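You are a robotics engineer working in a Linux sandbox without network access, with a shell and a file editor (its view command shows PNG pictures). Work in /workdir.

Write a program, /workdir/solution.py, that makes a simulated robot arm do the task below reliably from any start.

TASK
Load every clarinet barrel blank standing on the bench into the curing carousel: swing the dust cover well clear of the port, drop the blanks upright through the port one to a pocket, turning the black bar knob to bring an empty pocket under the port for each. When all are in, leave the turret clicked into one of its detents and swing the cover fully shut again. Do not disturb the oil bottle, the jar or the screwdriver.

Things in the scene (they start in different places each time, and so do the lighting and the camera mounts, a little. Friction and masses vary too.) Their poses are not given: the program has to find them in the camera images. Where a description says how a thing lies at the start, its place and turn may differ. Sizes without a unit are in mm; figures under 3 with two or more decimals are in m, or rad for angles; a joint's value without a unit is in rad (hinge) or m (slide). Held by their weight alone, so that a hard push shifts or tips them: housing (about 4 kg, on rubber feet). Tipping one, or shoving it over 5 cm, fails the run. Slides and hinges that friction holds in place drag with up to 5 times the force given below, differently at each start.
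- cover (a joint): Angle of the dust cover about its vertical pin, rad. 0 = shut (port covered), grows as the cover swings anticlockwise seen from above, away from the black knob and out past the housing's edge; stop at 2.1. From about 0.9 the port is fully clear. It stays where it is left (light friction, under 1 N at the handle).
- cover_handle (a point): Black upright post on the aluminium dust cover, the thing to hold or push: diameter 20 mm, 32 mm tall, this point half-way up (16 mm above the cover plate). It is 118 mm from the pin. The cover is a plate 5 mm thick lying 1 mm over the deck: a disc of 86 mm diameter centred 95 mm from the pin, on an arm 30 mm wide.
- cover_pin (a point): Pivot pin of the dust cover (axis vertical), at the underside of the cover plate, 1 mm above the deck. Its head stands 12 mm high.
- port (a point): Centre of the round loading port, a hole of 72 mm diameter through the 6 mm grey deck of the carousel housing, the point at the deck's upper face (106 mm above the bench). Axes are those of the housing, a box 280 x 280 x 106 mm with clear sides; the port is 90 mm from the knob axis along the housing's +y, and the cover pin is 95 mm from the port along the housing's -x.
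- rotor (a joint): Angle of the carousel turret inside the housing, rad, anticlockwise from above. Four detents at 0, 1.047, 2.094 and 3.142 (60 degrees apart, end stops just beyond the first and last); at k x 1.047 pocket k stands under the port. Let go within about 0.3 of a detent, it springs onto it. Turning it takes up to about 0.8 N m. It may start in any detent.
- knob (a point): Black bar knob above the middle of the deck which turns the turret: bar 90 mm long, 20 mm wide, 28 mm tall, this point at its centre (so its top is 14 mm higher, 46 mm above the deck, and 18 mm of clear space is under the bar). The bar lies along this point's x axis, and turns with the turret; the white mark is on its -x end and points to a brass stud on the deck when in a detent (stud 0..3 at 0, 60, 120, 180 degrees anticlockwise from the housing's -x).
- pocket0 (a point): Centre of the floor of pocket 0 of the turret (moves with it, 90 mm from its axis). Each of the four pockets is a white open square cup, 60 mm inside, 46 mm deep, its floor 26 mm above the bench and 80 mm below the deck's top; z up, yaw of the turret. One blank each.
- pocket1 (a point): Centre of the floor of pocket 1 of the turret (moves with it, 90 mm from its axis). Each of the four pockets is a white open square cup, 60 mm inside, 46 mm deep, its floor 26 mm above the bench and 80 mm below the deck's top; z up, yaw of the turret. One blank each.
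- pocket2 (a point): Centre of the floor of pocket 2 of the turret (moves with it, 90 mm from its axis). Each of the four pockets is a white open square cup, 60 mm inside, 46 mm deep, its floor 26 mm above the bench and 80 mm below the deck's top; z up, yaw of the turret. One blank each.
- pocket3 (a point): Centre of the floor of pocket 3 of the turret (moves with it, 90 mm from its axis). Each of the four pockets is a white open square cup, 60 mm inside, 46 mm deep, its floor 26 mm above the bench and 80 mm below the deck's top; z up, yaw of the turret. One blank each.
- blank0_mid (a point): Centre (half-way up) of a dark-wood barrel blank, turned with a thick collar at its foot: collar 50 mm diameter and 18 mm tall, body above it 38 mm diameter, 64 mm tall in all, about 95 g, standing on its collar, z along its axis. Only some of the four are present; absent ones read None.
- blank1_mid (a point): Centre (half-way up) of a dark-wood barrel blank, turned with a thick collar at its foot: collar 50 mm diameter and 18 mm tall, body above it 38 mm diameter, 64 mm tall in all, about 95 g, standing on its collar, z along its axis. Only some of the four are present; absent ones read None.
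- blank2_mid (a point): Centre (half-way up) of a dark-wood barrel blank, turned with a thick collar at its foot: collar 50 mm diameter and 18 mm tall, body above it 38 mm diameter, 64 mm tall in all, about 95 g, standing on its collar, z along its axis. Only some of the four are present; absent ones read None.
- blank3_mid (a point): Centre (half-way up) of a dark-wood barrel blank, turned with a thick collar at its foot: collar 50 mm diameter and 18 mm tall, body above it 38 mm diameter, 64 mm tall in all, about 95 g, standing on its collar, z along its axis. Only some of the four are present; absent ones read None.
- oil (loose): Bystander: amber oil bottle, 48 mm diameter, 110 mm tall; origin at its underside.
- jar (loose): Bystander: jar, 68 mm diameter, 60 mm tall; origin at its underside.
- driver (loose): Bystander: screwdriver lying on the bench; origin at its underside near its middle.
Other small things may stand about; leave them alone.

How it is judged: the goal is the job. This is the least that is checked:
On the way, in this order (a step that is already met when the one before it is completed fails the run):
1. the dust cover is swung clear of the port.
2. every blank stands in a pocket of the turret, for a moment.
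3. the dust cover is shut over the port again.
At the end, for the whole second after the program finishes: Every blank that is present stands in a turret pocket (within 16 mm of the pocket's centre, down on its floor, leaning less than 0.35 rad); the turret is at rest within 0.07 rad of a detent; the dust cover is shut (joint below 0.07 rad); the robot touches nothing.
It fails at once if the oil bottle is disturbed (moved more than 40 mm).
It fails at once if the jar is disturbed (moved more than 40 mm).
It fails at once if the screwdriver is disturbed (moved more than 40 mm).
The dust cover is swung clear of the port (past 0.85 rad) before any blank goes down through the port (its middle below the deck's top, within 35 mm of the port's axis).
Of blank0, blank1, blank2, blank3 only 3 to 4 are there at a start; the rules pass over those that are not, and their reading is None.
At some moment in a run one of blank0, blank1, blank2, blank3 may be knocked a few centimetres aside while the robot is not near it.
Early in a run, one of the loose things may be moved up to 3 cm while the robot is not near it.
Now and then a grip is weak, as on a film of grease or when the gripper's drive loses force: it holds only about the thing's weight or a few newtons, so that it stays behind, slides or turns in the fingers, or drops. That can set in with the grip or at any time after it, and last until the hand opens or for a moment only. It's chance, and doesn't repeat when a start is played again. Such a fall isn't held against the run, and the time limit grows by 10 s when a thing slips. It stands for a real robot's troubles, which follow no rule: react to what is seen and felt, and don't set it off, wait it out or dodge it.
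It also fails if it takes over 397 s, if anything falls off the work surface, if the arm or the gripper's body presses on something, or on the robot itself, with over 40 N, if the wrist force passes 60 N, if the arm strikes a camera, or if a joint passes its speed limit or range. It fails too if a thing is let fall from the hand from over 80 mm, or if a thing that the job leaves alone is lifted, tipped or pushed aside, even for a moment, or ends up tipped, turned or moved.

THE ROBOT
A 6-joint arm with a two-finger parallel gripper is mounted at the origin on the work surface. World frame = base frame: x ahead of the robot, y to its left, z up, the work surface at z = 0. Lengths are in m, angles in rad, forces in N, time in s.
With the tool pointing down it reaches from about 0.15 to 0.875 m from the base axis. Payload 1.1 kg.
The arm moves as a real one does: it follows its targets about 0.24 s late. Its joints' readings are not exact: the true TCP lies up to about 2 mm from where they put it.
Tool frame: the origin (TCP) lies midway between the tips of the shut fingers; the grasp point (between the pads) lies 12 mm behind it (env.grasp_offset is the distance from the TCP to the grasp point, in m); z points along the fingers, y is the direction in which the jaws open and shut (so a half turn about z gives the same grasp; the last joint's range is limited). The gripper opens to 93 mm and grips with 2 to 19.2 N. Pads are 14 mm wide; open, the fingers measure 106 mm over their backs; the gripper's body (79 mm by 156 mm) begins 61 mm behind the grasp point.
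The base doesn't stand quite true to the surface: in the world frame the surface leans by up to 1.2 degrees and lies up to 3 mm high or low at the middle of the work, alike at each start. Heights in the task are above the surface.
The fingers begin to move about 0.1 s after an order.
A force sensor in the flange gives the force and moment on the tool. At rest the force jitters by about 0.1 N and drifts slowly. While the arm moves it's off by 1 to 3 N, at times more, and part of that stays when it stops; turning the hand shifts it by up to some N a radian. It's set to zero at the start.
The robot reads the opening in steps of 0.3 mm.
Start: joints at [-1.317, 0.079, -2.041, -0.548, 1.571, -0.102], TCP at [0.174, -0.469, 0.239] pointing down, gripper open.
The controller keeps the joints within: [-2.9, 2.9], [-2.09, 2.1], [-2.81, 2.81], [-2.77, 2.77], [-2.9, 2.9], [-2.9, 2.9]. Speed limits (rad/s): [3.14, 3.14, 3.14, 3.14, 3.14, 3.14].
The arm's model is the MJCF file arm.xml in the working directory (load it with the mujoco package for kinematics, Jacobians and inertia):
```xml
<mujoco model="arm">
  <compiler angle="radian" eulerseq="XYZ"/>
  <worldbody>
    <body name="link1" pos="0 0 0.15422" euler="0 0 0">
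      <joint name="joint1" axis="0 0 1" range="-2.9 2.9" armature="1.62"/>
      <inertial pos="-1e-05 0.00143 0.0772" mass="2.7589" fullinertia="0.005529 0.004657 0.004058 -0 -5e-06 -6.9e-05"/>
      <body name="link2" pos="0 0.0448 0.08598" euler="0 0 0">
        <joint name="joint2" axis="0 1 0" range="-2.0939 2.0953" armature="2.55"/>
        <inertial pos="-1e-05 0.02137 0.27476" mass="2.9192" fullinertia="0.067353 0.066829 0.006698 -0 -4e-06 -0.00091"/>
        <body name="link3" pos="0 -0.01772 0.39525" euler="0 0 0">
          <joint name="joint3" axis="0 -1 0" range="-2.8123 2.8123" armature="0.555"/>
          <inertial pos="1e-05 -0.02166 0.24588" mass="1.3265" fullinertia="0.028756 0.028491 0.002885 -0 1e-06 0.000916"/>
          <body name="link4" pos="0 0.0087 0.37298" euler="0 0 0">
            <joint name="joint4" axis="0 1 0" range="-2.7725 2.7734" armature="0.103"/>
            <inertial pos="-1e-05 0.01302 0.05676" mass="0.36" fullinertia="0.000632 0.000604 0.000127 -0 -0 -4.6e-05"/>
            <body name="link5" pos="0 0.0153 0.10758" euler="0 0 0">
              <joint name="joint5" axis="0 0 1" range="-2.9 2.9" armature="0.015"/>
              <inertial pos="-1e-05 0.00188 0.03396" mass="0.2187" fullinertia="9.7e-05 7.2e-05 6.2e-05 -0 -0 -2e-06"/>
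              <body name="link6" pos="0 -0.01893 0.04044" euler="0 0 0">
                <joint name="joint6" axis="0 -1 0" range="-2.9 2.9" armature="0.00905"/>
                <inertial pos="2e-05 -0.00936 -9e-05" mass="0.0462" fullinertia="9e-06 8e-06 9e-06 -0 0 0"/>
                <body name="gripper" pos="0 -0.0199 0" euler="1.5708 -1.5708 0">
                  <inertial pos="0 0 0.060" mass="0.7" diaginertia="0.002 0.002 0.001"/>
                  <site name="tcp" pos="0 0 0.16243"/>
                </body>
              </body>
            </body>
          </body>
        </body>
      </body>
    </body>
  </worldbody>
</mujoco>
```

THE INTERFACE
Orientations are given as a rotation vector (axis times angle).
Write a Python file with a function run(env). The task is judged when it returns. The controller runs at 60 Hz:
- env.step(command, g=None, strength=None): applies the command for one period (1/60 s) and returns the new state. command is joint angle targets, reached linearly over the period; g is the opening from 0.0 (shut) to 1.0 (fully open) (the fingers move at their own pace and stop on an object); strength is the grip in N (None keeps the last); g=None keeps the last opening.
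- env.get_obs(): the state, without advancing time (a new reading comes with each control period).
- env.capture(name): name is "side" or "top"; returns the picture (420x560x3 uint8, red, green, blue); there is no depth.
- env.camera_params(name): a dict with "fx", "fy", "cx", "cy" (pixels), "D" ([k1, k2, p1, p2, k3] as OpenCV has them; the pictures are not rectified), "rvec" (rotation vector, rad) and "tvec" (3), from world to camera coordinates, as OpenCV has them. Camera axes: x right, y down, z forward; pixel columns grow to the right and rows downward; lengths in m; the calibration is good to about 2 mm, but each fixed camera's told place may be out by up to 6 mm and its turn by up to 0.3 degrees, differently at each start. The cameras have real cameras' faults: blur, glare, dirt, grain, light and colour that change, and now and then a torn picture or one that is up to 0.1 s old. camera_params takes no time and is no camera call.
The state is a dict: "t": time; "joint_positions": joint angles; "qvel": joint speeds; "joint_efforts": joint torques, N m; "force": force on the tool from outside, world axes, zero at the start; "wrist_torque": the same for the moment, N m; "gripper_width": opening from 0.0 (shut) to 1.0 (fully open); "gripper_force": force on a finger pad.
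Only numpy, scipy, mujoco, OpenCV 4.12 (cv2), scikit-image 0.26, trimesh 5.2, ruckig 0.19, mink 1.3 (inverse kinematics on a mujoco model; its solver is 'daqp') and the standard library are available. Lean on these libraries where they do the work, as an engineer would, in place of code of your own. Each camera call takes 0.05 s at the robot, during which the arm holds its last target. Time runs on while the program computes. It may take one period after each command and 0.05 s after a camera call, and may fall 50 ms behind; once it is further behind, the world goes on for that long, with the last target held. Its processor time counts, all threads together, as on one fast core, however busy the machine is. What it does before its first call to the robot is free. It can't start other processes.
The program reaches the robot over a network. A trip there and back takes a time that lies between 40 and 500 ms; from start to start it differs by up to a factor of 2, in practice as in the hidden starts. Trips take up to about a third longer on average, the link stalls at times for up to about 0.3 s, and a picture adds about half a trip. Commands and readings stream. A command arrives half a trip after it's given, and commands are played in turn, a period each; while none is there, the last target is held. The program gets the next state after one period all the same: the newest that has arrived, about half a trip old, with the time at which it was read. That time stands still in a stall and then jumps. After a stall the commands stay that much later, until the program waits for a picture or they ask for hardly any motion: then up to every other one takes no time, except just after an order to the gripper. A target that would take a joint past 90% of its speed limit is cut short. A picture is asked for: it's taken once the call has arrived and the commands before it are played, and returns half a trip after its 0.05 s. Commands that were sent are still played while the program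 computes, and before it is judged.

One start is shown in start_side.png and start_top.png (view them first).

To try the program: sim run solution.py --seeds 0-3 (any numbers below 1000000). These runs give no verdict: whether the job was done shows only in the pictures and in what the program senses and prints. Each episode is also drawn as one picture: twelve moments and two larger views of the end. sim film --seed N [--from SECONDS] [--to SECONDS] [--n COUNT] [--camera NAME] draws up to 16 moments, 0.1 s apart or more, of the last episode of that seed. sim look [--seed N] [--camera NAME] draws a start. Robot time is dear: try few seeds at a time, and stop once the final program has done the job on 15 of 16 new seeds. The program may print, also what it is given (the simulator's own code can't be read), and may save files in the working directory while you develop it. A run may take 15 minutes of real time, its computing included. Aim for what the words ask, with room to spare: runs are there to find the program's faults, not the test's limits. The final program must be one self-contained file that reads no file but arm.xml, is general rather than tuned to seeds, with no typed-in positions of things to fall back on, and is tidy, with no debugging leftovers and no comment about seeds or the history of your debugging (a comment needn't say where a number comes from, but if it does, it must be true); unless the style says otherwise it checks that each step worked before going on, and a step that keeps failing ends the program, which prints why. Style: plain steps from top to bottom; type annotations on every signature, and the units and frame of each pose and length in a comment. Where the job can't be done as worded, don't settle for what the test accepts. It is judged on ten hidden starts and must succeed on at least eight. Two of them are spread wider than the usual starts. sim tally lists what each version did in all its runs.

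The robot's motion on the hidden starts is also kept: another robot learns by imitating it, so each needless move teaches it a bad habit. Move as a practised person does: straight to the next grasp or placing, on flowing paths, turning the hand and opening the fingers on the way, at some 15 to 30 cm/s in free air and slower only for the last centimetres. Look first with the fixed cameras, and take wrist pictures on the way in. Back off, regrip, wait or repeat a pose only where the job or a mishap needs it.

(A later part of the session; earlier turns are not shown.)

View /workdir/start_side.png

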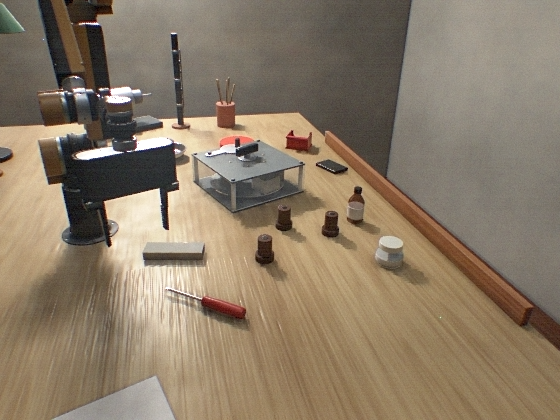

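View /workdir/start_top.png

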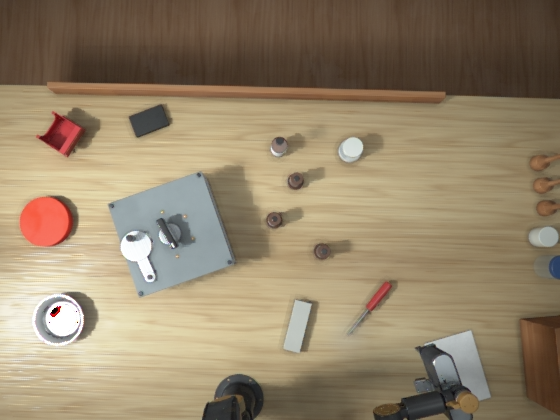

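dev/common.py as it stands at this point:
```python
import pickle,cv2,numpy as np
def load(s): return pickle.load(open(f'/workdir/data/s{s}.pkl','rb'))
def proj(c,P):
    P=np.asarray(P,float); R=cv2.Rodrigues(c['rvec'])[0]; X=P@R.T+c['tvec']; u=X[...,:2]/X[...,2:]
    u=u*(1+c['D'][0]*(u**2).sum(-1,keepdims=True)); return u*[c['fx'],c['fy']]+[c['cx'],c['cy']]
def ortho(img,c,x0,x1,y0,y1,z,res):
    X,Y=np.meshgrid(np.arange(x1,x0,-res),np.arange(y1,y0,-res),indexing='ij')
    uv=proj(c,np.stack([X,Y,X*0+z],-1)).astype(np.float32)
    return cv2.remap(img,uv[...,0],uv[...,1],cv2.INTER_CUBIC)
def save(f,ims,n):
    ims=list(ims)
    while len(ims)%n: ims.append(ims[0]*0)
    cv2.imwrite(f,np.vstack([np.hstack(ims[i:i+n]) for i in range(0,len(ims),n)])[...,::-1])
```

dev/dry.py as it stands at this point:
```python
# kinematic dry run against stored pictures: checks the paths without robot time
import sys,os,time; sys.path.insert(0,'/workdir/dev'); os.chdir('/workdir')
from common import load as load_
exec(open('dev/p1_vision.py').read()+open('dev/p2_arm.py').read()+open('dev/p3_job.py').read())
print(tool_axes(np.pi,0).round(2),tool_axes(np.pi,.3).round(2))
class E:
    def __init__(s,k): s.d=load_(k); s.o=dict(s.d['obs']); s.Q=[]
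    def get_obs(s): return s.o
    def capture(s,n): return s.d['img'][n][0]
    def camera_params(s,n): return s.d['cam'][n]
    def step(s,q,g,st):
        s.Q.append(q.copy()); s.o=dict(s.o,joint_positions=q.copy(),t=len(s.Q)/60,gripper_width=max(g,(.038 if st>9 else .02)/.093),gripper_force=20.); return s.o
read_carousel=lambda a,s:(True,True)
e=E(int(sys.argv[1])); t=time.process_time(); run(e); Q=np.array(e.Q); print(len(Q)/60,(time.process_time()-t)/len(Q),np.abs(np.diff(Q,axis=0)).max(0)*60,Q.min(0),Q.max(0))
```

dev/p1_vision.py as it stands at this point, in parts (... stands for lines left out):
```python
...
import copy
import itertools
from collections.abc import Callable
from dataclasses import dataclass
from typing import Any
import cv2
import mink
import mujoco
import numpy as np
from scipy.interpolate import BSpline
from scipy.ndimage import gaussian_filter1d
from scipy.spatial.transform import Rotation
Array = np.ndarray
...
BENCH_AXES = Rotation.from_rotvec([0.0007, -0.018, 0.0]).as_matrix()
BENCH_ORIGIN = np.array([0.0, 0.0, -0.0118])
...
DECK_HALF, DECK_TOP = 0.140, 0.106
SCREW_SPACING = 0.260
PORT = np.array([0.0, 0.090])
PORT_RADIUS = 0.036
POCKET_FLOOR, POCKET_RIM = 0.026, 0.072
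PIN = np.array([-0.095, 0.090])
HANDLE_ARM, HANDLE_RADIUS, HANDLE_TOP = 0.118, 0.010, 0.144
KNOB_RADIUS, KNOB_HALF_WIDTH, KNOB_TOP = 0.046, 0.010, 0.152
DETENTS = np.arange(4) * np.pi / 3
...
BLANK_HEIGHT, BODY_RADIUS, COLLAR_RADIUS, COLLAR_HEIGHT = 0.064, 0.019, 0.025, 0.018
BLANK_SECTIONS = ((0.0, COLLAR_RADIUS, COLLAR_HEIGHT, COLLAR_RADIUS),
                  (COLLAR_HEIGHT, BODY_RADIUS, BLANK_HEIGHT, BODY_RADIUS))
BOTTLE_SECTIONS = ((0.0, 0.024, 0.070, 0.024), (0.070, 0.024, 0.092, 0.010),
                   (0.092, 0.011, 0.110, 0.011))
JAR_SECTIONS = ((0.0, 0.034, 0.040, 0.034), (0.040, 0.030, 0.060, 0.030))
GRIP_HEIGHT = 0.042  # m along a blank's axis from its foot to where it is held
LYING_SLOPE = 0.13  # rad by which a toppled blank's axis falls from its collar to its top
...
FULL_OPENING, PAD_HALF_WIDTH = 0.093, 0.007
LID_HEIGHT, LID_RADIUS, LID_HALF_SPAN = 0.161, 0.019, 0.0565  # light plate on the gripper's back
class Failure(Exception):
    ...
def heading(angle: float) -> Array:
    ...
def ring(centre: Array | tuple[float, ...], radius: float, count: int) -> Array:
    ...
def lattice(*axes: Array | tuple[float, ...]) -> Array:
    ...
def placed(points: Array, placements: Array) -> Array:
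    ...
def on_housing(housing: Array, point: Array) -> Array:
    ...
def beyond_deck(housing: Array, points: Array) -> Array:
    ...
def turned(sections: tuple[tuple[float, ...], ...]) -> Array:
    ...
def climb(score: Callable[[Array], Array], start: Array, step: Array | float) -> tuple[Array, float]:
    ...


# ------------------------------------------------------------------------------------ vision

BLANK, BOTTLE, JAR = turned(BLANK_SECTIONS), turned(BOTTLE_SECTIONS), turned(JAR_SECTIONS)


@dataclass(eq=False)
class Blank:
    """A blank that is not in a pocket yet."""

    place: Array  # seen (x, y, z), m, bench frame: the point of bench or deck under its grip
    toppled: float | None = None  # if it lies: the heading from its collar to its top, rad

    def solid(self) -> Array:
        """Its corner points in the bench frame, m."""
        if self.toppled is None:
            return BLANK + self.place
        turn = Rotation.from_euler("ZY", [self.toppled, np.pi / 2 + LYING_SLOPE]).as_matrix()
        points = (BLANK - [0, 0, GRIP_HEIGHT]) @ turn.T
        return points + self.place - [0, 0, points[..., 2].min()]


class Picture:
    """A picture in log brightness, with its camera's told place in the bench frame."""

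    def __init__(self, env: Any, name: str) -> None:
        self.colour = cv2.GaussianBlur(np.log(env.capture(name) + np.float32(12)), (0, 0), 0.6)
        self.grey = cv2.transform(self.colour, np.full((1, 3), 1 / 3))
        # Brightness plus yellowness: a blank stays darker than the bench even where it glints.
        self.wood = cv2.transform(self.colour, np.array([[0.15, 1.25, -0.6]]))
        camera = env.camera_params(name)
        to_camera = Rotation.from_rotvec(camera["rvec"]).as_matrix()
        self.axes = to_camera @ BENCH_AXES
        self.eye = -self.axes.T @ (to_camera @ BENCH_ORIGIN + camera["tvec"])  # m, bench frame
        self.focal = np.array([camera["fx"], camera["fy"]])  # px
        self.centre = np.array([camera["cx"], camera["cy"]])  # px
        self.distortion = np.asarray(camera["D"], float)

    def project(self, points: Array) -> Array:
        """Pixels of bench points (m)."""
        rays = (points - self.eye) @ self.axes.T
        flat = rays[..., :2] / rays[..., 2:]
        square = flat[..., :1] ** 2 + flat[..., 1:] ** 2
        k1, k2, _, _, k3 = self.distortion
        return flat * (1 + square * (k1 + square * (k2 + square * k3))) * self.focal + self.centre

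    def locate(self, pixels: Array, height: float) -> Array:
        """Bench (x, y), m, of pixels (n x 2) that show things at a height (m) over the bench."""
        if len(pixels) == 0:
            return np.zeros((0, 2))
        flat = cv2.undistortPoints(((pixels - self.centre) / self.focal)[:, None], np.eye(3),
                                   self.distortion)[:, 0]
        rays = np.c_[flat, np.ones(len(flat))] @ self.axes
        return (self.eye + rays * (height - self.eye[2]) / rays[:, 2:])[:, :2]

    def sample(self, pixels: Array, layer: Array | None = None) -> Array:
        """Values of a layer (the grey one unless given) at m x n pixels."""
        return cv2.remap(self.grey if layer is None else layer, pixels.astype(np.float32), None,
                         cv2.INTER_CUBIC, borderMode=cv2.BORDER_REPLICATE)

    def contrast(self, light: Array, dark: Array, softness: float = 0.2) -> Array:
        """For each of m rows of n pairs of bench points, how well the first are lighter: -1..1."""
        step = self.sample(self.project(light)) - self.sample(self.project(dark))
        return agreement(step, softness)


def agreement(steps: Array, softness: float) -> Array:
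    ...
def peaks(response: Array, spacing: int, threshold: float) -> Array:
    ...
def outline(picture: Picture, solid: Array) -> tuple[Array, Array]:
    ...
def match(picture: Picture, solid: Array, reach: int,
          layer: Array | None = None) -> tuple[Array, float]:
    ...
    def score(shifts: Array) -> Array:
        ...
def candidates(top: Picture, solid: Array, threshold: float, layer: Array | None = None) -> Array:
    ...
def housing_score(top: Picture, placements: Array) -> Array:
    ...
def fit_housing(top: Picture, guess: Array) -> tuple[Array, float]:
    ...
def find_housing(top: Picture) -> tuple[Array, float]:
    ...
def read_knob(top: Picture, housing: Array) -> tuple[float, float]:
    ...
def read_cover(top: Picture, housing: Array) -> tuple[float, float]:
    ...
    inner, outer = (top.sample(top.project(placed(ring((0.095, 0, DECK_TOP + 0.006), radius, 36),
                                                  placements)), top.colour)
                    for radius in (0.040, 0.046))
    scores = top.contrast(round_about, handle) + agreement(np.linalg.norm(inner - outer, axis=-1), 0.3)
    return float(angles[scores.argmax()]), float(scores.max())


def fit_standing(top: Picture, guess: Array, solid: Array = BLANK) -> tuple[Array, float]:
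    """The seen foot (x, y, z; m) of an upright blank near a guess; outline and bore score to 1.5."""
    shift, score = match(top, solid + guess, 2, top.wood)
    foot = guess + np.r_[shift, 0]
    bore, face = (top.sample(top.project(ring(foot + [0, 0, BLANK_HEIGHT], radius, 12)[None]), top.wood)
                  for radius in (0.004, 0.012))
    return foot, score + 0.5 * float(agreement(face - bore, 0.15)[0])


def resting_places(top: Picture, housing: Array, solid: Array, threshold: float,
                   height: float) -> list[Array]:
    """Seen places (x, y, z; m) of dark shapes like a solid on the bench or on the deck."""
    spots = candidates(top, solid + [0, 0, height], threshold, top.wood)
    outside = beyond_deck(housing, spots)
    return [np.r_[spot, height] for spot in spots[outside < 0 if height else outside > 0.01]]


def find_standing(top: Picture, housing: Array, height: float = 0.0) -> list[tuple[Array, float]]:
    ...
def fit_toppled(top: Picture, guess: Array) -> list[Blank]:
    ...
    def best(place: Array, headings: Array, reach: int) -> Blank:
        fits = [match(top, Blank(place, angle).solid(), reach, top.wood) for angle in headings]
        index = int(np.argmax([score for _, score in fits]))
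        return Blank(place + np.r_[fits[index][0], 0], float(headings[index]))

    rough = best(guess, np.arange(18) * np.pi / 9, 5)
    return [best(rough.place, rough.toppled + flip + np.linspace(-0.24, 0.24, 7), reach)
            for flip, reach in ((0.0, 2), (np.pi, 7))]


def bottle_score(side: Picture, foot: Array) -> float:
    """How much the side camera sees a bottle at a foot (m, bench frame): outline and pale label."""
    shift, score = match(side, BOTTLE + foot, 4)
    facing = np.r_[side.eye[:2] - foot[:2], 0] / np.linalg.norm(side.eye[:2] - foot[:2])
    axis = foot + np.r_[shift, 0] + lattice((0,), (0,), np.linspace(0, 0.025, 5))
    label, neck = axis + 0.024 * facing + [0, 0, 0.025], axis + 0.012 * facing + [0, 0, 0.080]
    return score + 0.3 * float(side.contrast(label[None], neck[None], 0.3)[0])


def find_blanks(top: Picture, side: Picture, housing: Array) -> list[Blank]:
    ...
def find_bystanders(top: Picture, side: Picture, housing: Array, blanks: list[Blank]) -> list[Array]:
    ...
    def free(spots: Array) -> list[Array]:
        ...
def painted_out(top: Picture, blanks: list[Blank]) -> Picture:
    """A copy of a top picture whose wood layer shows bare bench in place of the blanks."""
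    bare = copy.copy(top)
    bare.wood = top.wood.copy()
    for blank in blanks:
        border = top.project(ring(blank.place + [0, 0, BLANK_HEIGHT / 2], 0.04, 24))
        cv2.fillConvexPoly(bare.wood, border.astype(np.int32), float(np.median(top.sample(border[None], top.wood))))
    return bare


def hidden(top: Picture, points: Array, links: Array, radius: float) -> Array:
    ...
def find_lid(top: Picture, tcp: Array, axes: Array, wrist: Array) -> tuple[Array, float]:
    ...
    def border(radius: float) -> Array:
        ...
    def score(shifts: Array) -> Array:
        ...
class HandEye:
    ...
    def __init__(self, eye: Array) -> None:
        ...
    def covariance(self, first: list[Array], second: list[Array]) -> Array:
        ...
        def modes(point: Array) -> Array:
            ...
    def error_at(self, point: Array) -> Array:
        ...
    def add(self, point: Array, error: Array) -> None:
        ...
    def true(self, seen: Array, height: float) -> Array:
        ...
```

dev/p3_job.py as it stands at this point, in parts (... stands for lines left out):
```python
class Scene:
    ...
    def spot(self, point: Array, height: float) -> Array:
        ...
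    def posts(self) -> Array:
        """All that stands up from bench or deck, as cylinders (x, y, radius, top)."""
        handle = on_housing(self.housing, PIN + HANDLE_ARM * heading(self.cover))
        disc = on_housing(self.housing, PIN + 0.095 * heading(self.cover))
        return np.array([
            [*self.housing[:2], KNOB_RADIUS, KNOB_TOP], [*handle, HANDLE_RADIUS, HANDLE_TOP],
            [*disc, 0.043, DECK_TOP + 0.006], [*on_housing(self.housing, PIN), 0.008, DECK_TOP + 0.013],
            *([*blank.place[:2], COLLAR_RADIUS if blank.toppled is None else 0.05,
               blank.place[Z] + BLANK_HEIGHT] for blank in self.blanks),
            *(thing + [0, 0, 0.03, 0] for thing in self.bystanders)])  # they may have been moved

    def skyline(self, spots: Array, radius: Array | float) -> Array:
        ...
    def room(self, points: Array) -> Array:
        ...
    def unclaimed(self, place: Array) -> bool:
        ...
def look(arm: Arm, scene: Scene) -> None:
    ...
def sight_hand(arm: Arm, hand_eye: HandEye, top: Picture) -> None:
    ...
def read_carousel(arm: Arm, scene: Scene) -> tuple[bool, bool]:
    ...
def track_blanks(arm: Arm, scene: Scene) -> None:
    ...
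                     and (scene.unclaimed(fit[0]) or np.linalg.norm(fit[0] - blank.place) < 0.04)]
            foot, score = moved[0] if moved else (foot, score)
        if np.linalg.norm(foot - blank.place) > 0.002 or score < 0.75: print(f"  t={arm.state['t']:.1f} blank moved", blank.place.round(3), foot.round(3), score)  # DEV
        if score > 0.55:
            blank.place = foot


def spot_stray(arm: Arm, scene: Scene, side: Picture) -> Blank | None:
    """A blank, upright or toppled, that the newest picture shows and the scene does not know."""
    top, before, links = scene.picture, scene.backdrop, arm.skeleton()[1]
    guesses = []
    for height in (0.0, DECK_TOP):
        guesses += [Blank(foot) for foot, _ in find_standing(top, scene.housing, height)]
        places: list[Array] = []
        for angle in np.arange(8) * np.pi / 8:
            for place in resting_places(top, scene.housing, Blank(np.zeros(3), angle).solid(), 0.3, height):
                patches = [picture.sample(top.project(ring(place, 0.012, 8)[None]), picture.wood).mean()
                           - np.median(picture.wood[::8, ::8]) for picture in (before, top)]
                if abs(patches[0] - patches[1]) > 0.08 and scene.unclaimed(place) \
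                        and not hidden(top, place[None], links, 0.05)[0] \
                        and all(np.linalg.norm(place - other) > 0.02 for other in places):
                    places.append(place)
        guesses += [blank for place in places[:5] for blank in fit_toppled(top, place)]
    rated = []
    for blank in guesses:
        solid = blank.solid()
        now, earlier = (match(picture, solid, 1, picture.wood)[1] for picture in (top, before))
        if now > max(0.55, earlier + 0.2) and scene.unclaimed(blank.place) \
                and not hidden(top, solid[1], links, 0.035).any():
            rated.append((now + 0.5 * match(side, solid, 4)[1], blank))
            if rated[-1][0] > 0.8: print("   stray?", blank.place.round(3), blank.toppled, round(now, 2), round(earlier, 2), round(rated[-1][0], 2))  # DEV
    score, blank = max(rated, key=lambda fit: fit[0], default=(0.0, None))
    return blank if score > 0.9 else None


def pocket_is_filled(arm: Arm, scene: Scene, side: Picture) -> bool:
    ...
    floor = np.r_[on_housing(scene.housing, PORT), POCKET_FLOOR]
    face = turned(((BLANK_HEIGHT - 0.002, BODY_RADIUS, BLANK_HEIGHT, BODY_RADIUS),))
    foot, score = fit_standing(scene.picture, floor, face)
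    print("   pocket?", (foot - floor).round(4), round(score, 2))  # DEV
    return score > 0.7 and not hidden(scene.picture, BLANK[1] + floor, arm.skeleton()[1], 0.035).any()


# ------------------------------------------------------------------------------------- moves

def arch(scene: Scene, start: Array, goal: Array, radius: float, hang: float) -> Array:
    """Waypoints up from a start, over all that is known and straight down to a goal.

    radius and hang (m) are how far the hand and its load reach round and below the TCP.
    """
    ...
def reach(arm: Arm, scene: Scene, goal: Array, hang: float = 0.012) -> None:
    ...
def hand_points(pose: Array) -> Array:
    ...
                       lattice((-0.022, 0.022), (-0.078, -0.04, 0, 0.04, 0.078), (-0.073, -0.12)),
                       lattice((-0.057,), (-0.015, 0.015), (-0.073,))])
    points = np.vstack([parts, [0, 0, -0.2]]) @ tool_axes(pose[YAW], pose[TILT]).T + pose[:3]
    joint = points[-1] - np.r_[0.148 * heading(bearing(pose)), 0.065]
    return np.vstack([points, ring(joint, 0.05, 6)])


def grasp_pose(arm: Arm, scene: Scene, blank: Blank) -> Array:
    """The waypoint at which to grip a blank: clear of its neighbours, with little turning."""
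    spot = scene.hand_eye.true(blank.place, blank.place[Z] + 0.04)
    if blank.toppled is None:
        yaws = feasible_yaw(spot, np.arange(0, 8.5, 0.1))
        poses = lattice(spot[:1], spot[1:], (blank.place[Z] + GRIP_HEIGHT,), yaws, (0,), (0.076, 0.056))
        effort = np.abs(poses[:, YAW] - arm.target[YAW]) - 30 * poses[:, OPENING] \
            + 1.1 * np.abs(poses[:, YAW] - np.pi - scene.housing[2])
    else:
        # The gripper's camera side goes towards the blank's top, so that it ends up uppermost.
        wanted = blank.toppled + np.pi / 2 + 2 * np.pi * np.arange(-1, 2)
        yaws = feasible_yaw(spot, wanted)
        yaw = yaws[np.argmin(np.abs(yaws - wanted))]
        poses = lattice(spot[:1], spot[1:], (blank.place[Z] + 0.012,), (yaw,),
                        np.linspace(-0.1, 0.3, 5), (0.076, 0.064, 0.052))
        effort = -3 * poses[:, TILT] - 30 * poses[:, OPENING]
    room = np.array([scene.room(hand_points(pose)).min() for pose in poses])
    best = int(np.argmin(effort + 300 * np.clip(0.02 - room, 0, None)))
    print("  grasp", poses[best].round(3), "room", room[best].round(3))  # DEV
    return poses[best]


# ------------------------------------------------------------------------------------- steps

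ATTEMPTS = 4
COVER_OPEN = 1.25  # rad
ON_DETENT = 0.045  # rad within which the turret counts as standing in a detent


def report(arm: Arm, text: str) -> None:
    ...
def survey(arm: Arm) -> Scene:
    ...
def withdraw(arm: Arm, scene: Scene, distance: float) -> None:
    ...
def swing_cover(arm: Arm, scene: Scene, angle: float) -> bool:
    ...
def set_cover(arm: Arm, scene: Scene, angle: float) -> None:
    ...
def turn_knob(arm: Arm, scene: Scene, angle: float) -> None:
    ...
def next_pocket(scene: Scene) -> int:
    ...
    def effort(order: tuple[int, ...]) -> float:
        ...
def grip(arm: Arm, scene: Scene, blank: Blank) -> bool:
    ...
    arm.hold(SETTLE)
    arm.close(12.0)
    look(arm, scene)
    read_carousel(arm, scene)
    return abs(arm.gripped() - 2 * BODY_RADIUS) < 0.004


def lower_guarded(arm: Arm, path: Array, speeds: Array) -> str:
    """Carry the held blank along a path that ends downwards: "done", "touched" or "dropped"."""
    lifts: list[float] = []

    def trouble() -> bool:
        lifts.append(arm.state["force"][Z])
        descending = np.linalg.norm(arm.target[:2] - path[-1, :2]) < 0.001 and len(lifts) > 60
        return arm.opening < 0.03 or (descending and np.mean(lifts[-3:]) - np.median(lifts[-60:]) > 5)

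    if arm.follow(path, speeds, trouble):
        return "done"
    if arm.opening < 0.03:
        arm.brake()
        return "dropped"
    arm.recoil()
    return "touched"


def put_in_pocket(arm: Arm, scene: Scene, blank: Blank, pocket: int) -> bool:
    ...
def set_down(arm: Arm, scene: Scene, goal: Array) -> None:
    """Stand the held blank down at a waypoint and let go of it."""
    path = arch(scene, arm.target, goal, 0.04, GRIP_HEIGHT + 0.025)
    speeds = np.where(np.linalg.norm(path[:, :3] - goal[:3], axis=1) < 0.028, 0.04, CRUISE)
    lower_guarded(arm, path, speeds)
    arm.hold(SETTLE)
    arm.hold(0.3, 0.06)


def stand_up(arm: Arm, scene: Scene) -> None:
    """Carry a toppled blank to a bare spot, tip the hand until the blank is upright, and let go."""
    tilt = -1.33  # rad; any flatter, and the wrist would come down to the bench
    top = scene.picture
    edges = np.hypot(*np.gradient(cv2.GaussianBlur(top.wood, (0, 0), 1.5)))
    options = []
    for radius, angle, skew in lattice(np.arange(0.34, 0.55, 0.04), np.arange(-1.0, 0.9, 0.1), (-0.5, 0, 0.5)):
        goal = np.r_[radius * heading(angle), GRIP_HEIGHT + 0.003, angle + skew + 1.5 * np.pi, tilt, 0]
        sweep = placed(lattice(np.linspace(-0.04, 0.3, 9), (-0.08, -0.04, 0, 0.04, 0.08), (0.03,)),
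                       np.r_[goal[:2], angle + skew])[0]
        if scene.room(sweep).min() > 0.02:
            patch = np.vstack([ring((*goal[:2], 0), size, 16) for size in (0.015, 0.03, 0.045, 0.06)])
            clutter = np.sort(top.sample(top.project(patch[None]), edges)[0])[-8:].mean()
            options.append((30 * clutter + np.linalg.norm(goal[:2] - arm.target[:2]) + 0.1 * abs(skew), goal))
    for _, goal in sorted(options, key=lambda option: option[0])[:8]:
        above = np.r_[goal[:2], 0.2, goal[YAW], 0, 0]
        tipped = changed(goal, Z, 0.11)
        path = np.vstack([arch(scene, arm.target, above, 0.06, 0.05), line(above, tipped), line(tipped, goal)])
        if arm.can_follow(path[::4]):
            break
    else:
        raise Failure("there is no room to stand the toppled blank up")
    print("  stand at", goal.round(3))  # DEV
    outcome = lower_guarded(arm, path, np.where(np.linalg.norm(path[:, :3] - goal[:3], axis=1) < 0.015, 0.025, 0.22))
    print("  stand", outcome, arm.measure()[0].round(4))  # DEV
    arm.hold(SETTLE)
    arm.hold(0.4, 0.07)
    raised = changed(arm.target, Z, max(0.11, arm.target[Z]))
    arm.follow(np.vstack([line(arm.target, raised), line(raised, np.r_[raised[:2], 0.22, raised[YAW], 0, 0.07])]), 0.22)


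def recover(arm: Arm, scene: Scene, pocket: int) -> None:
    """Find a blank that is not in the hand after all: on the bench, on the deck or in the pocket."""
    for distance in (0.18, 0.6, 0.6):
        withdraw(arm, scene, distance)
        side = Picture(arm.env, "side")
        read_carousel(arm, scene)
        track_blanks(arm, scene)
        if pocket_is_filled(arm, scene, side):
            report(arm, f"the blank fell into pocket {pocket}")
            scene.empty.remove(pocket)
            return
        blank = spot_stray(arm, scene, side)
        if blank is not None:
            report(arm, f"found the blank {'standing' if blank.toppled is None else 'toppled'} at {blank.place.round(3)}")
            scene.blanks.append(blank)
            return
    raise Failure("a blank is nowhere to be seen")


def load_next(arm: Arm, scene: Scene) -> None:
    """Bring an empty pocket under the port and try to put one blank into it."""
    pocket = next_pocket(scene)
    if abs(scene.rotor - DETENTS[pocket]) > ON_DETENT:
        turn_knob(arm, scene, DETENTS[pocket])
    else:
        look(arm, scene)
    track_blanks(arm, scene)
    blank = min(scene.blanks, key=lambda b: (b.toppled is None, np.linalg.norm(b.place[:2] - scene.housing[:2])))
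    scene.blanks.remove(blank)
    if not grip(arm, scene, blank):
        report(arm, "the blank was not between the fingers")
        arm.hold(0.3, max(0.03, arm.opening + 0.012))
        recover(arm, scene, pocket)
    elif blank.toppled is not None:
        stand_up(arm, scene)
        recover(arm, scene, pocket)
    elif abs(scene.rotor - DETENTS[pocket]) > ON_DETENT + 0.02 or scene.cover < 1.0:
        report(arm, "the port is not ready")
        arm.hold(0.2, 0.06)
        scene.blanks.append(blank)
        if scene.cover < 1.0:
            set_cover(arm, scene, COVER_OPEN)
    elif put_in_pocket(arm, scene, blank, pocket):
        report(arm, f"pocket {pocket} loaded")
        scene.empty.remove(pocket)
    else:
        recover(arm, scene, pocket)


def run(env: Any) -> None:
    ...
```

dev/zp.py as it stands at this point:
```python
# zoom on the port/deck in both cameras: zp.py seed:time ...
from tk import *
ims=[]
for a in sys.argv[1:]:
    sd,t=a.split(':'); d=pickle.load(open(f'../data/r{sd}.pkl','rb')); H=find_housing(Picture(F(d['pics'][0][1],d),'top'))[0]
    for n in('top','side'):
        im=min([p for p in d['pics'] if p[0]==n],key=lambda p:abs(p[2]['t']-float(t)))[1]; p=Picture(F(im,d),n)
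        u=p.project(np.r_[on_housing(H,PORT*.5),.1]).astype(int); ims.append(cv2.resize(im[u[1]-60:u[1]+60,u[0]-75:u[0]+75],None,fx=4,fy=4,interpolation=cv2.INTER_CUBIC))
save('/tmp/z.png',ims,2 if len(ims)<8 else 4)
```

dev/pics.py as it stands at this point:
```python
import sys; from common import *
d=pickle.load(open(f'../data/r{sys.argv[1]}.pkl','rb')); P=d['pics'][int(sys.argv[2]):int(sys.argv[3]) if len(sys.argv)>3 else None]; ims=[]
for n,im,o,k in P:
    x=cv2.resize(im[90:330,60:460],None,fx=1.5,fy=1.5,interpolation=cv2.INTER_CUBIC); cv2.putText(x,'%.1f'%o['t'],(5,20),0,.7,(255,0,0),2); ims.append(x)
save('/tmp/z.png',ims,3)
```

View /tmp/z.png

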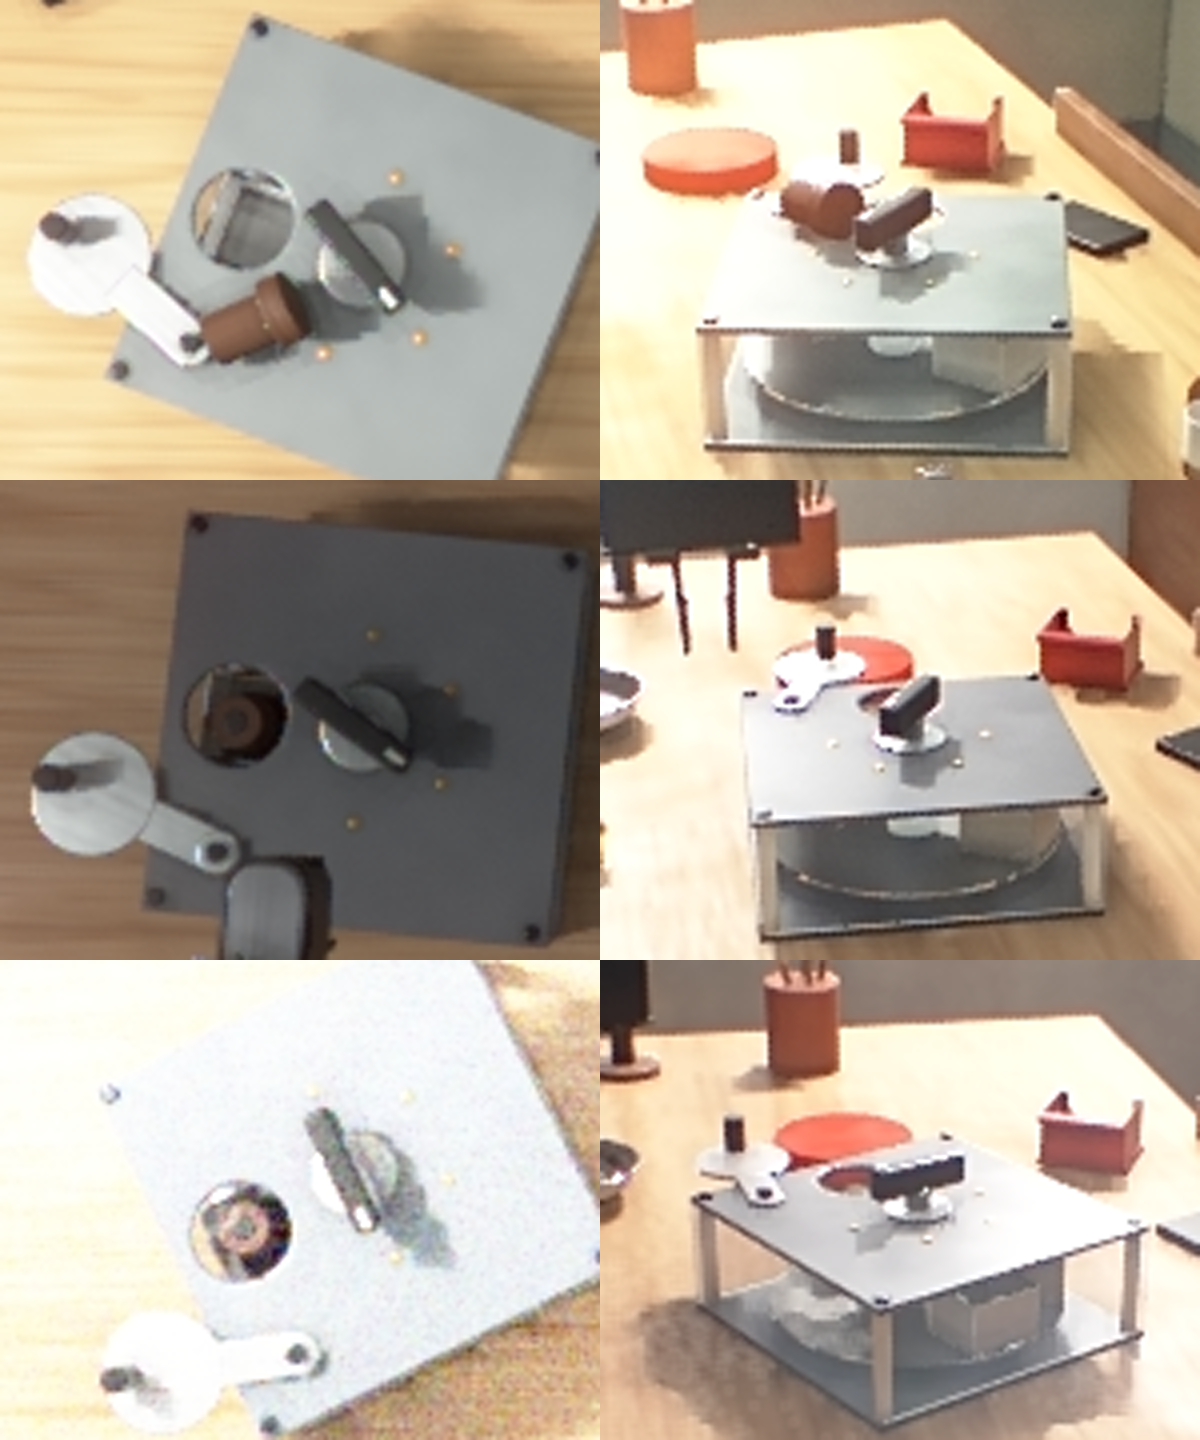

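```bash
cd /workdir/dev; python - <<'E'
s=open('p1_vision.py').read()
s=s.replace('''        # Brightness plus yellowness: a blank stays darker than the bench even where it glints.
        self.wood = cv2.transform(self.colour, np.array([[0.15, 1.25, -0.6]]))
''','''        self.redness = cv2.transform(self.colour, np.array([[1.0, -1.0, 0.0]]))
        # Mixes in which even a glinting blank is darker than the yellow bench, or the grey deck.
        self.on_bench = cv2.transform(self.colour, np.array([[0.15, 1.25, -0.6]]))
        self.on_deck = cv2.transform(self.colour, np.array([[-0.8, 1.2, 0.6]]))
''')
s=s.replace('''    def contrast(self''','''    def layer_for(self, height: float) -> Array:
        """The layer in which to look for a blank that rests at a height (m) over the bench."""
        return self.on_deck if height > 0 else self.on_bench

    def contrast(self''')
s=s.replace('''def fit_standing(top: Picture, guess: Array, solid: Array = BLANK)''','def fit_standing(top: Picture, guess: Array)')
s=s.replace("match(top, solid + guess, 2, top.wood)","match(top, BLANK + guess, 2, top.layer_for(guess[2]))")
s=s.replace("radius, 12)[None]), top.wood)","radius, 12)[None]), top.on_bench)")
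s=s.replace("threshold, top.wood)","threshold, top.layer_for(height))")
s=s.replace("spots[outside < 0 if height else outside > 0.01]]","spots[on_deck if height > 0 else outside > 0.01]]")
s=s.replace("    outside = beyond_deck(housing, spots)\n","    outside = beyond_deck(housing, spots)\n    on_deck = (outside < 0) & (np.linalg.norm(spots - on_housing(housing, PORT), axis=1) > 0.03)\n")
s=s.replace("solid(), reach, top.wood)","solid(), reach, top.layer_for(place[2]))")
s=s.replace("whose wood layer shows bare bench","that shows bare bench").replace("bare.wood","bare.on_bench").replace("top.wood","top.on_bench")
s=s.replace('''def bottle_score(''','''def pocket_score(top: Picture, housing: Array) -> float:
    """How much the port shows the red-brown top, with its bore, of a blank seated below: to 2."""
    middle = np.r_[on_housing(housing, PORT), POCKET_FLOOR + BLANK_HEIGHT]
    tops = (middle + lattice(*[np.linspace(-0.007, 0.007, 9)] * 2, (0,)))[:, None]
    bore, face = (top.sample(top.project(tops + ring((0, 0, 0), radius, 12)), top.redness)
                  for radius in (0.003, 0.013))
    deck = np.median(top.sample(top.project(ring((*housing[:2], DECK_TOP), 0.11, 24)[None]), top.redness))
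    return float((agreement(face - bore, 0.05) + agreement(face - deck - 0.06, 0.05)).max())


def bottle_score(''')
open('p1_vision.py','w').write(s)

s=open('p3_job.py').read()
a=s.index('def spot_stray'); b=s.index('# ------------------------------------------------------------------------------------- moves')
s=s[:a]+'''def stray_score(scene: Scene, side: Picture, links: Array, blank: Blank) -> float:
    """How well both cameras bear out a guess at a blank that was not there at first: up to 1.5."""
    solid = blank.solid()
    now, at_first = (match(picture, solid, 1, picture.layer_for(blank.place[Z]))[1]
                     for picture in (scene.picture, scene.backdrop))
    if now < at_first + 0.2 or not scene.unclaimed(blank.place) \\
            or hidden(scene.picture, solid[1], links, 0.035).any():
        return 0.0
    return now + 0.5 * match(side, solid, 4)[1]


def toppled_guesses(scene: Scene, links: Array, height: float) -> list[Blank]:
    """Toppled blanks fitted to the best new dark shapes on the bench or deck at a height."""
    top, places = scene.picture, []
    for angle in np.arange(8) * np.pi / 8:
        places += resting_places(top, scene.housing, Blank(np.zeros(3), angle).solid(), 0.3, height)
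    rated = []
    for place in places:
        patch = top.project(ring(place + [0, 0, 0.02], 0.014, 8)[None])
        now, at_first = (picture.sample(patch, picture.layer_for(height)).mean()
                         - picture.layer_for(height)[::8, ::8].mean() for picture in (top, scene.backdrop))
        if at_first - now > 0.08 and scene.unclaimed(place) and not hidden(top, place[None], links, 0.05)[0]:
            rated.append((at_first - now, place))
    best: list[Array] = []
    for _, place in sorted(rated, key=lambda fit: -fit[0]):
        if all(np.linalg.norm(place - other) > 0.025 for other in best):
            best.append(place)
    return [blank for place in best[:4] for blank in fit_toppled(top, place)]


def find_stray(scene: Scene, side: Picture, links: Array) -> Blank | None:
    """A blank, upright or toppled, that the newest picture shows and the scene does not know."""
    rated = [(stray_score(scene, side, links, Blank(foot)), Blank(foot)) for height in (0.0, DECK_TOP)
             for foot, _ in find_standing(scene.picture, scene.housing, height)]
    if all(score < 1.3 for score, _ in rated):
        rated += [(stray_score(scene, side, links, blank), blank) for height in (0.0, DECK_TOP)
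                  for blank in toppled_guesses(scene, links, height)]
    for score, blank in rated:  # DEV
        if score > 0.75: print("   stray?", blank.place.round(3), blank.toppled and round(blank.toppled, 2), round(score, 2))  # DEV
    score, blank = max(rated, key=lambda fit: fit[0], default=(0.0, None))
    return blank if score > 0.9 else None


'''+s[b:]
s=s.replace('''        if pocket_is_filled(arm, scene, side):
''','''        links = arm.skeleton()[1]
        port = ring((*on_housing(scene.housing, PORT), DECK_TOP), BODY_RADIUS, 8)
        print("   pocket?", round(pocket_score(scene.picture, scene.housing), 2))  # DEV
        if pocket_score(scene.picture, scene.housing) > 1.0 and not hidden(scene.picture, port, links, 0.035).any():
''').replace("spot_stray(arm, scene, side)","find_stray(scene, side, links)")
s=s.replace('''            [*self.housing[:2], KNOB_RADIUS, KNOB_TOP], [*handle, HANDLE_RADIUS, HANDLE_TOP],''','''            *([*on_housing(self.housing, along * heading(self.rotor)), 0.014, KNOB_TOP]
              for along in np.linspace(-0.036, 0.036, 5)),
            [*self.housing[:2], 0.03, DECK_TOP + 0.006], [*handle, HANDLE_RADIUS, HANDLE_TOP],''')

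a=s.index('def grasp_pose'); b=s.index('# ------------------------------------------------------------------------------------- steps')
s=s[:a]+'''@dataclass
class Grasp:
    """A way to take a blank."""

    pose: Array  # waypoint, bench frame
    effort: float  # in rad of needless turning
    width: float = 2 * BODY_RADIUS  # m between the pads when it is held
    rights: bool = False  # whether a toppled blank held so can be stood up


def upright_grasps(arm: Arm, scene: Scene, blank: Blank) -> list[Grasp]:
    """Grasps from above round a standing blank."""
    spot = scene.hand_eye.true(blank.place, blank.place[Z] + GRIP_HEIGHT)
    return [Grasp(np.r_[spot, blank.place[Z] + GRIP_HEIGHT, yaw, 0, opening],
                  abs(yaw - arm.target[YAW]) + 1.1 * abs(yaw - np.pi - scene.housing[2]) - 30 * opening)
            for yaw, opening in lattice(np.unique(feasible_yaw(spot, np.arange(0, 8.5, 0.1))), (0.076, 0.056))]


def toppled_grasps(scene: Scene, blank: Blank) -> list[Grasp]:
    """Grasps of a toppled blank: across its body, or end to end where there is no room for that."""
    spot = scene.hand_eye.true(blank.place, blank.place[Z] + BODY_RADIUS)
    middle = spot - (GRIP_HEIGHT - BLANK_HEIGHT / 2) * heading(blank.toppled)
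    grasps = []
    for quarter in range(-8, 9):
        wanted = blank.toppled + quarter * np.pi / 2
        yaw = feasible_yaw(spot, wanted)
        if abs(yaw - wanted) > 0.1:
            continue
        if quarter % 2 == 0:
            grasps += [Grasp(np.r_[middle, blank.place[Z] + height, yaw, 0, opening],
                             4 + 30 * (height - opening), BLANK_HEIGHT + 0.002)
                       for height, opening in lattice((0.016, 0.03), (0.092, 0.08))]
            continue
        # Only with the gripper's bulky side towards the blank's top does that side end uppermost.
        rights = quarter % 4 == 1
        grasps += [Grasp(np.r_[spot, blank.place[Z] + 0.012, yaw, tilt, opening],
                         (-3 * tilt if rights else 3) - 30 * opening, rights=rights)
                   for tilt, opening in lattice((0, 0.15, 0.3) if rights else (0,), (0.076, 0.064, 0.052))]
    return grasps


def choose_grasp(arm: Arm, scene: Scene, blank: Blank) -> Grasp:
    """The grasp that keeps clear of the blank's neighbours with the least effort."""
    grasps = upright_grasps(arm, scene, blank) if blank.toppled is None else toppled_grasps(scene, blank)
    room = scene.room(np.array([hand_points(grasp.pose) for grasp in grasps])).min(1)
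    best = int(np.argmin([grasp.effort for grasp in grasps] + 400 * np.clip(0.015 - room, 0, None)))
    if blank.toppled is not None or room[best] < 0.015: print("  grasp", grasps[best], "room", room[best].round(3))  # DEV
    if room[best] < -0.03:
        raise Failure("there is no room for the fingers round a blank")
    return grasps[best]


'''+s[b:]
a=s.index('def grip('); b=s.index('def lower_guarded')
s=s[:a]+'''def grip(arm: Arm, scene: Scene, blank: Blank, grasp: Grasp) -> bool:
    """Go to a blank and close on it, looking meanwhile; whether it is in the jaws."""
    scene.blanks.append(blank)
    reach(arm, scene, grasp.pose)
    scene.blanks.remove(blank)
    arm.hold(SETTLE)
    arm.close(12.0)
    look(arm, scene)
    read_carousel(arm, scene)
    return abs(arm.gripped() - grasp.width) < 0.005


'''+s[b:]
a=s.index('def stand_up'); b=s.index('def recover')
s=s[:a]+'''def bare_spots(arm: Arm, scene: Scene) -> list[Array]:
    """Placements on bare bench, with room along their x axis for the tipped hand; the best first."""
    top = scene.picture
    edges = np.hypot(*np.gradient(cv2.GaussianBlur(top.on_bench, (0, 0), 1.5)))
    patch = np.vstack([ring((0, 0, 0), radius, 16) for radius in (0.015, 0.03, 0.045, 0.06)])
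    sweep = lattice(np.linspace(-0.06, 0.3, 10), np.linspace(-0.08, 0.08, 5), (0.03,))
    radius, angle, skew = lattice(np.arange(0.34, 0.55, 0.04), np.arange(-1.1, 1.1, 0.1), (-0.5, 0, 0.5)).T
    spots = np.c_[(radius * heading(angle)).T, angle + skew]
    clutter = np.sort(top.sample(top.project(placed(patch, spots)), edges))[:, -8:].mean(1)
    effort = 30 * clutter + np.linalg.norm(spots[:, :2] - arm.target[:2], axis=1) + 0.1 * np.abs(skew)
    roomy = scene.room(placed(sweep, spots)).min(1) > 0.02
    return list(spots[roomy][np.argsort(effort[roomy])])


def stand_up(arm: Arm, scene: Scene) -> None:
    """Carry a toppled blank to a bare spot, tip the hand until the blank is upright, and let go."""
    tilt = -1.33  # rad; any flatter, and the wrist would come down to the bench
    for spot in bare_spots(arm, scene)[:8]:
        goal = np.r_[spot[:2], GRIP_HEIGHT + 0.003, spot[2] + 1.5 * np.pi, tilt, 0]
        above, tipped = np.r_[goal[:2], 0.2, goal[YAW], 0, 0], changed(goal, Z, 0.11)
        path = np.vstack([arch(scene, arm.target, above, 0.06, 0.05), line(above, tipped), line(tipped, goal)])
        if arm.can_follow(path[::4]):
            break
    else:
        raise Failure("there is no room to stand the toppled blank up")
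    print("  stand at", goal.round(3))  # DEV
    outcome = lower_guarded(arm, path, np.where(np.linalg.norm(path[:, :3] - goal[:3], axis=1) < 0.015, 0.025, 0.22))
    print("  stand", outcome, arm.measure()[0].round(4))  # DEV
    arm.hold(SETTLE)
    arm.hold(0.4, 0.07)
    raised = changed(arm.target, Z, max(0.11, arm.target[Z]))
    arm.follow(np.vstack([line(arm.target, raised), line(raised, np.r_[raised[:2], 0.22, raised[YAW], 0, 0.07])]), 0.22)


def lay_out(arm: Arm, scene: Scene, blank: Blank) -> None:
    """Carry a toppled blank to a bare spot and lay it there with its top towards the robot."""
    spots = bare_spots(arm, scene)
    if not spots:
        raise Failure("there is no room to lay the toppled blank out")
    yaw = arm.target[YAW] - blank.toppled + spots[0][2] + np.pi
    middle = spots[0][2] + 1.5 * np.pi
    yaw = feasible_yaw(spots[0], middle + np.angle(np.exp(1j * (yaw - middle))))
    set_down(arm, scene, np.r_[spots[0][:2], arm.target[Z] - blank.place[Z] + 0.001, yaw, 0, 0])


'''+s[b:]
s=s.replace("    arm.hold(0.3, 0.06)\n","    arm.hold(0.3, min(arm.opening + 0.022, FULL_OPENING))\n")
s=s.replace('''    if not grip(arm, scene, blank):''','''    grasp = choose_grasp(arm, scene, blank)
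    if not grip(arm, scene, blank, grasp):''')
s=s.replace('''        stand_up(arm, scene)
''','''        stand_up(arm, scene) if grasp.rights else lay_out(arm, scene, blank)
''')
open('p3_job.py','w').write(s)
E
cat > ts.py <<'E'
import sys,os,time,itertools; sys.path.insert(0,'/workdir/dev'); os.chdir('/workdir')
from common import save; import pickle
exec(open('dev/p1_vision.py').read()+open('dev/p2_arm.py').read()+open('dev/p3_job.py').read())
class Rp:
    def __init__(s,sd): s.d=pickle.load(open(f'data/r{sd}.pkl','rb')); s.t=0
    def near(s,n): return min([p for p in s.d['pics'] if p[0]==n],key=lambda p:abs(p[2]['t']-s.t))
    def capture(s,n): return s.near(n)[1]
    def get_obs(s): return s.near('top')[2]
    def camera_params(s,n): return s.d['cam'][n]
if __name__=='__main__':
  ims=[]
  for a in sys.argv[1:]:
    sd,t=a.split(':'); e=Rp(sd); arm=Arm(e); sc=survey(arm)
    if t=='p':
        out=[]
        for p in e.d['pics'][2:]:
            if p[0]!='top': continue
            e.t=p[2]['t']; arm.state=e.get_obs(); top=Picture(e,'top')
            if not hidden(top,ring((*on_housing(sc.housing, PORT), DECK_TOP), BODY_RADIUS, 8),arm.skeleton()[1],.035).any(): out.append('%.0f:%.2f'%(e.t,pocket_score(top,sc.housing)))
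        print(sd,*out[:14]); continue
    e.t=float(t); look(arm,sc); read_carousel(arm,sc); side=Picture(e,'side')
    sc.blanks=[b for b in sc.blanks if fit_standing(sc.picture,b.place)[1]>.9]
    t0=time.process_time(); b=find_stray(sc,side,arm.skeleton()[1]); print(b,time.process_time()-t0)
    if b is not None and b.toppled is not None: choose_grasp(arm,sc,b)
    for pic,n in((sc.picture,'top'),(side,'side')):
        im=e.capture(n)
        if b is None: ims.append(cv2.resize(im,(500,400))); continue
        u=pic.project(b.place).astype(int); x=cv2.resize(cv2.copyMakeBorder(im,60,60,60,60,0)[u[1]+20:u[1]+100,u[0]+10:u[0]+110],None,fx=5,fy=5,interpolation=cv2.INTER_CUBIC)
        for p in (outline(pic,b.solid())[0]-u+[50,40]+.5)*5: cv2.circle(x,tuple(p.astype(int)),1,(0,255,0),-1)
        ims.append(x)
  if ims: save('/tmp/z.png',ims,4)
E
python ts.py 2:p 3:p 4:p 5:p 6:p 7:p 8:p 9:p 7:17.7 7:20.5 3:57.3 4:59.4| grep -v blanks,
```

View /tmp/z.png

```text
2 14:0.67 26:0.99 38:0.56 52:0.33 60:1.92
3 13:0.05 24:0.15 36:0.24 39:0.20 40:0.26 42:0.31 55:0.17 57:0.23 59:0.29 61:0.01 69:1.89
4 14:0.67 24:0.71 37:0.63 49:0.72 59:0.56 68:0.59 76:0.61 84:0.59 92:0.57 101:0.62 109:1.90 112:-0.10
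5 15:-0.43 27:-0.37 40:-0.30 48:1.90
6 14:0.34 26:0.32 39:0.51 47:1.85
7 13:-0.02 18:0.06 20:0.05 22:0.08
8 15:-0.01 20:1.87 22:1.86 27:1.87 29:1.87 34:1.88 36:1.87 41:1.87 43:1.86 48:1.86 50:1.87 55:1.87 57:1.86 62:1.88
9 13:-0.29 18:1.78 21:1.82 23:1.78
  t=17.7 lid [0.437 0.112 0.361] [ 0.4 -1.9] 0.83 pred [-1.9 -2.1]
  t=17.7 knob 1.052 (exp 0.861) 1.46 True cover 1.235 1.55 True
None 0.70085694
  t=20.5 knob 1.052 (exp 0.861) 1.47 True cover 1.235 1.54 True
   stray? [0.534 0.099 0.106] None 0.75
   stray? [0.529 0.145 0.106] 1.99 1.32
   stray? [0.537 0.129 0.106] 5.13 0.99
   stray? [0.541 0.081 0.106] 2.25 0.95
   stray? [0.528 0.146 0.106] 2.01 1.32
   stray? [0.537 0.127 0.106] 5.32 0.99
   stray? [0.529 0.145 0.106] 1.99 1.32
   stray? [0.537 0.129 0.106] 5.13 0.99
Blank(place=array([0.52879595, 0.14515931, 0.106     ]), toppled=1.9853292519943295) 0.6843887530000003
  grasp Grasp(pose=array([0.52953569, 0.14873812, 0.118     , 3.55612558, 0.3       ,
       0.076     ]), effort=np.float64(-3.1799999999999997), width=0.038, rights=True) room 0.043
  t=57.3 lid [ 0.391 -0.245  0.361] [ 2.3 -5.3] 0.76 pred [-0.8 -4.3]
  t=57.3 knob 3.140 (exp 0.924) 1.56 True cover 1.230 1.52 True
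   stray? [0.494 0.089 0.106] 4.81 0.78
None 0.6854006039999998
  t=59.4 lid [ 0.405 -0.319  0.36 ] [-3.4 -0.5] 0.71 pred [-5.1  1.9]
  t=59.4 knob -0.134 (exp 2.941) 1.59 True cover 1.230 1.62 True
   stray? [0.574 0.198 0.106] 2.2 0.82
   stray? [0.591 0.184 0.106] 5.83 0.76
   stray? [0.57  0.189 0.106] 2.95 0.84
None 0.6634976250000006
```

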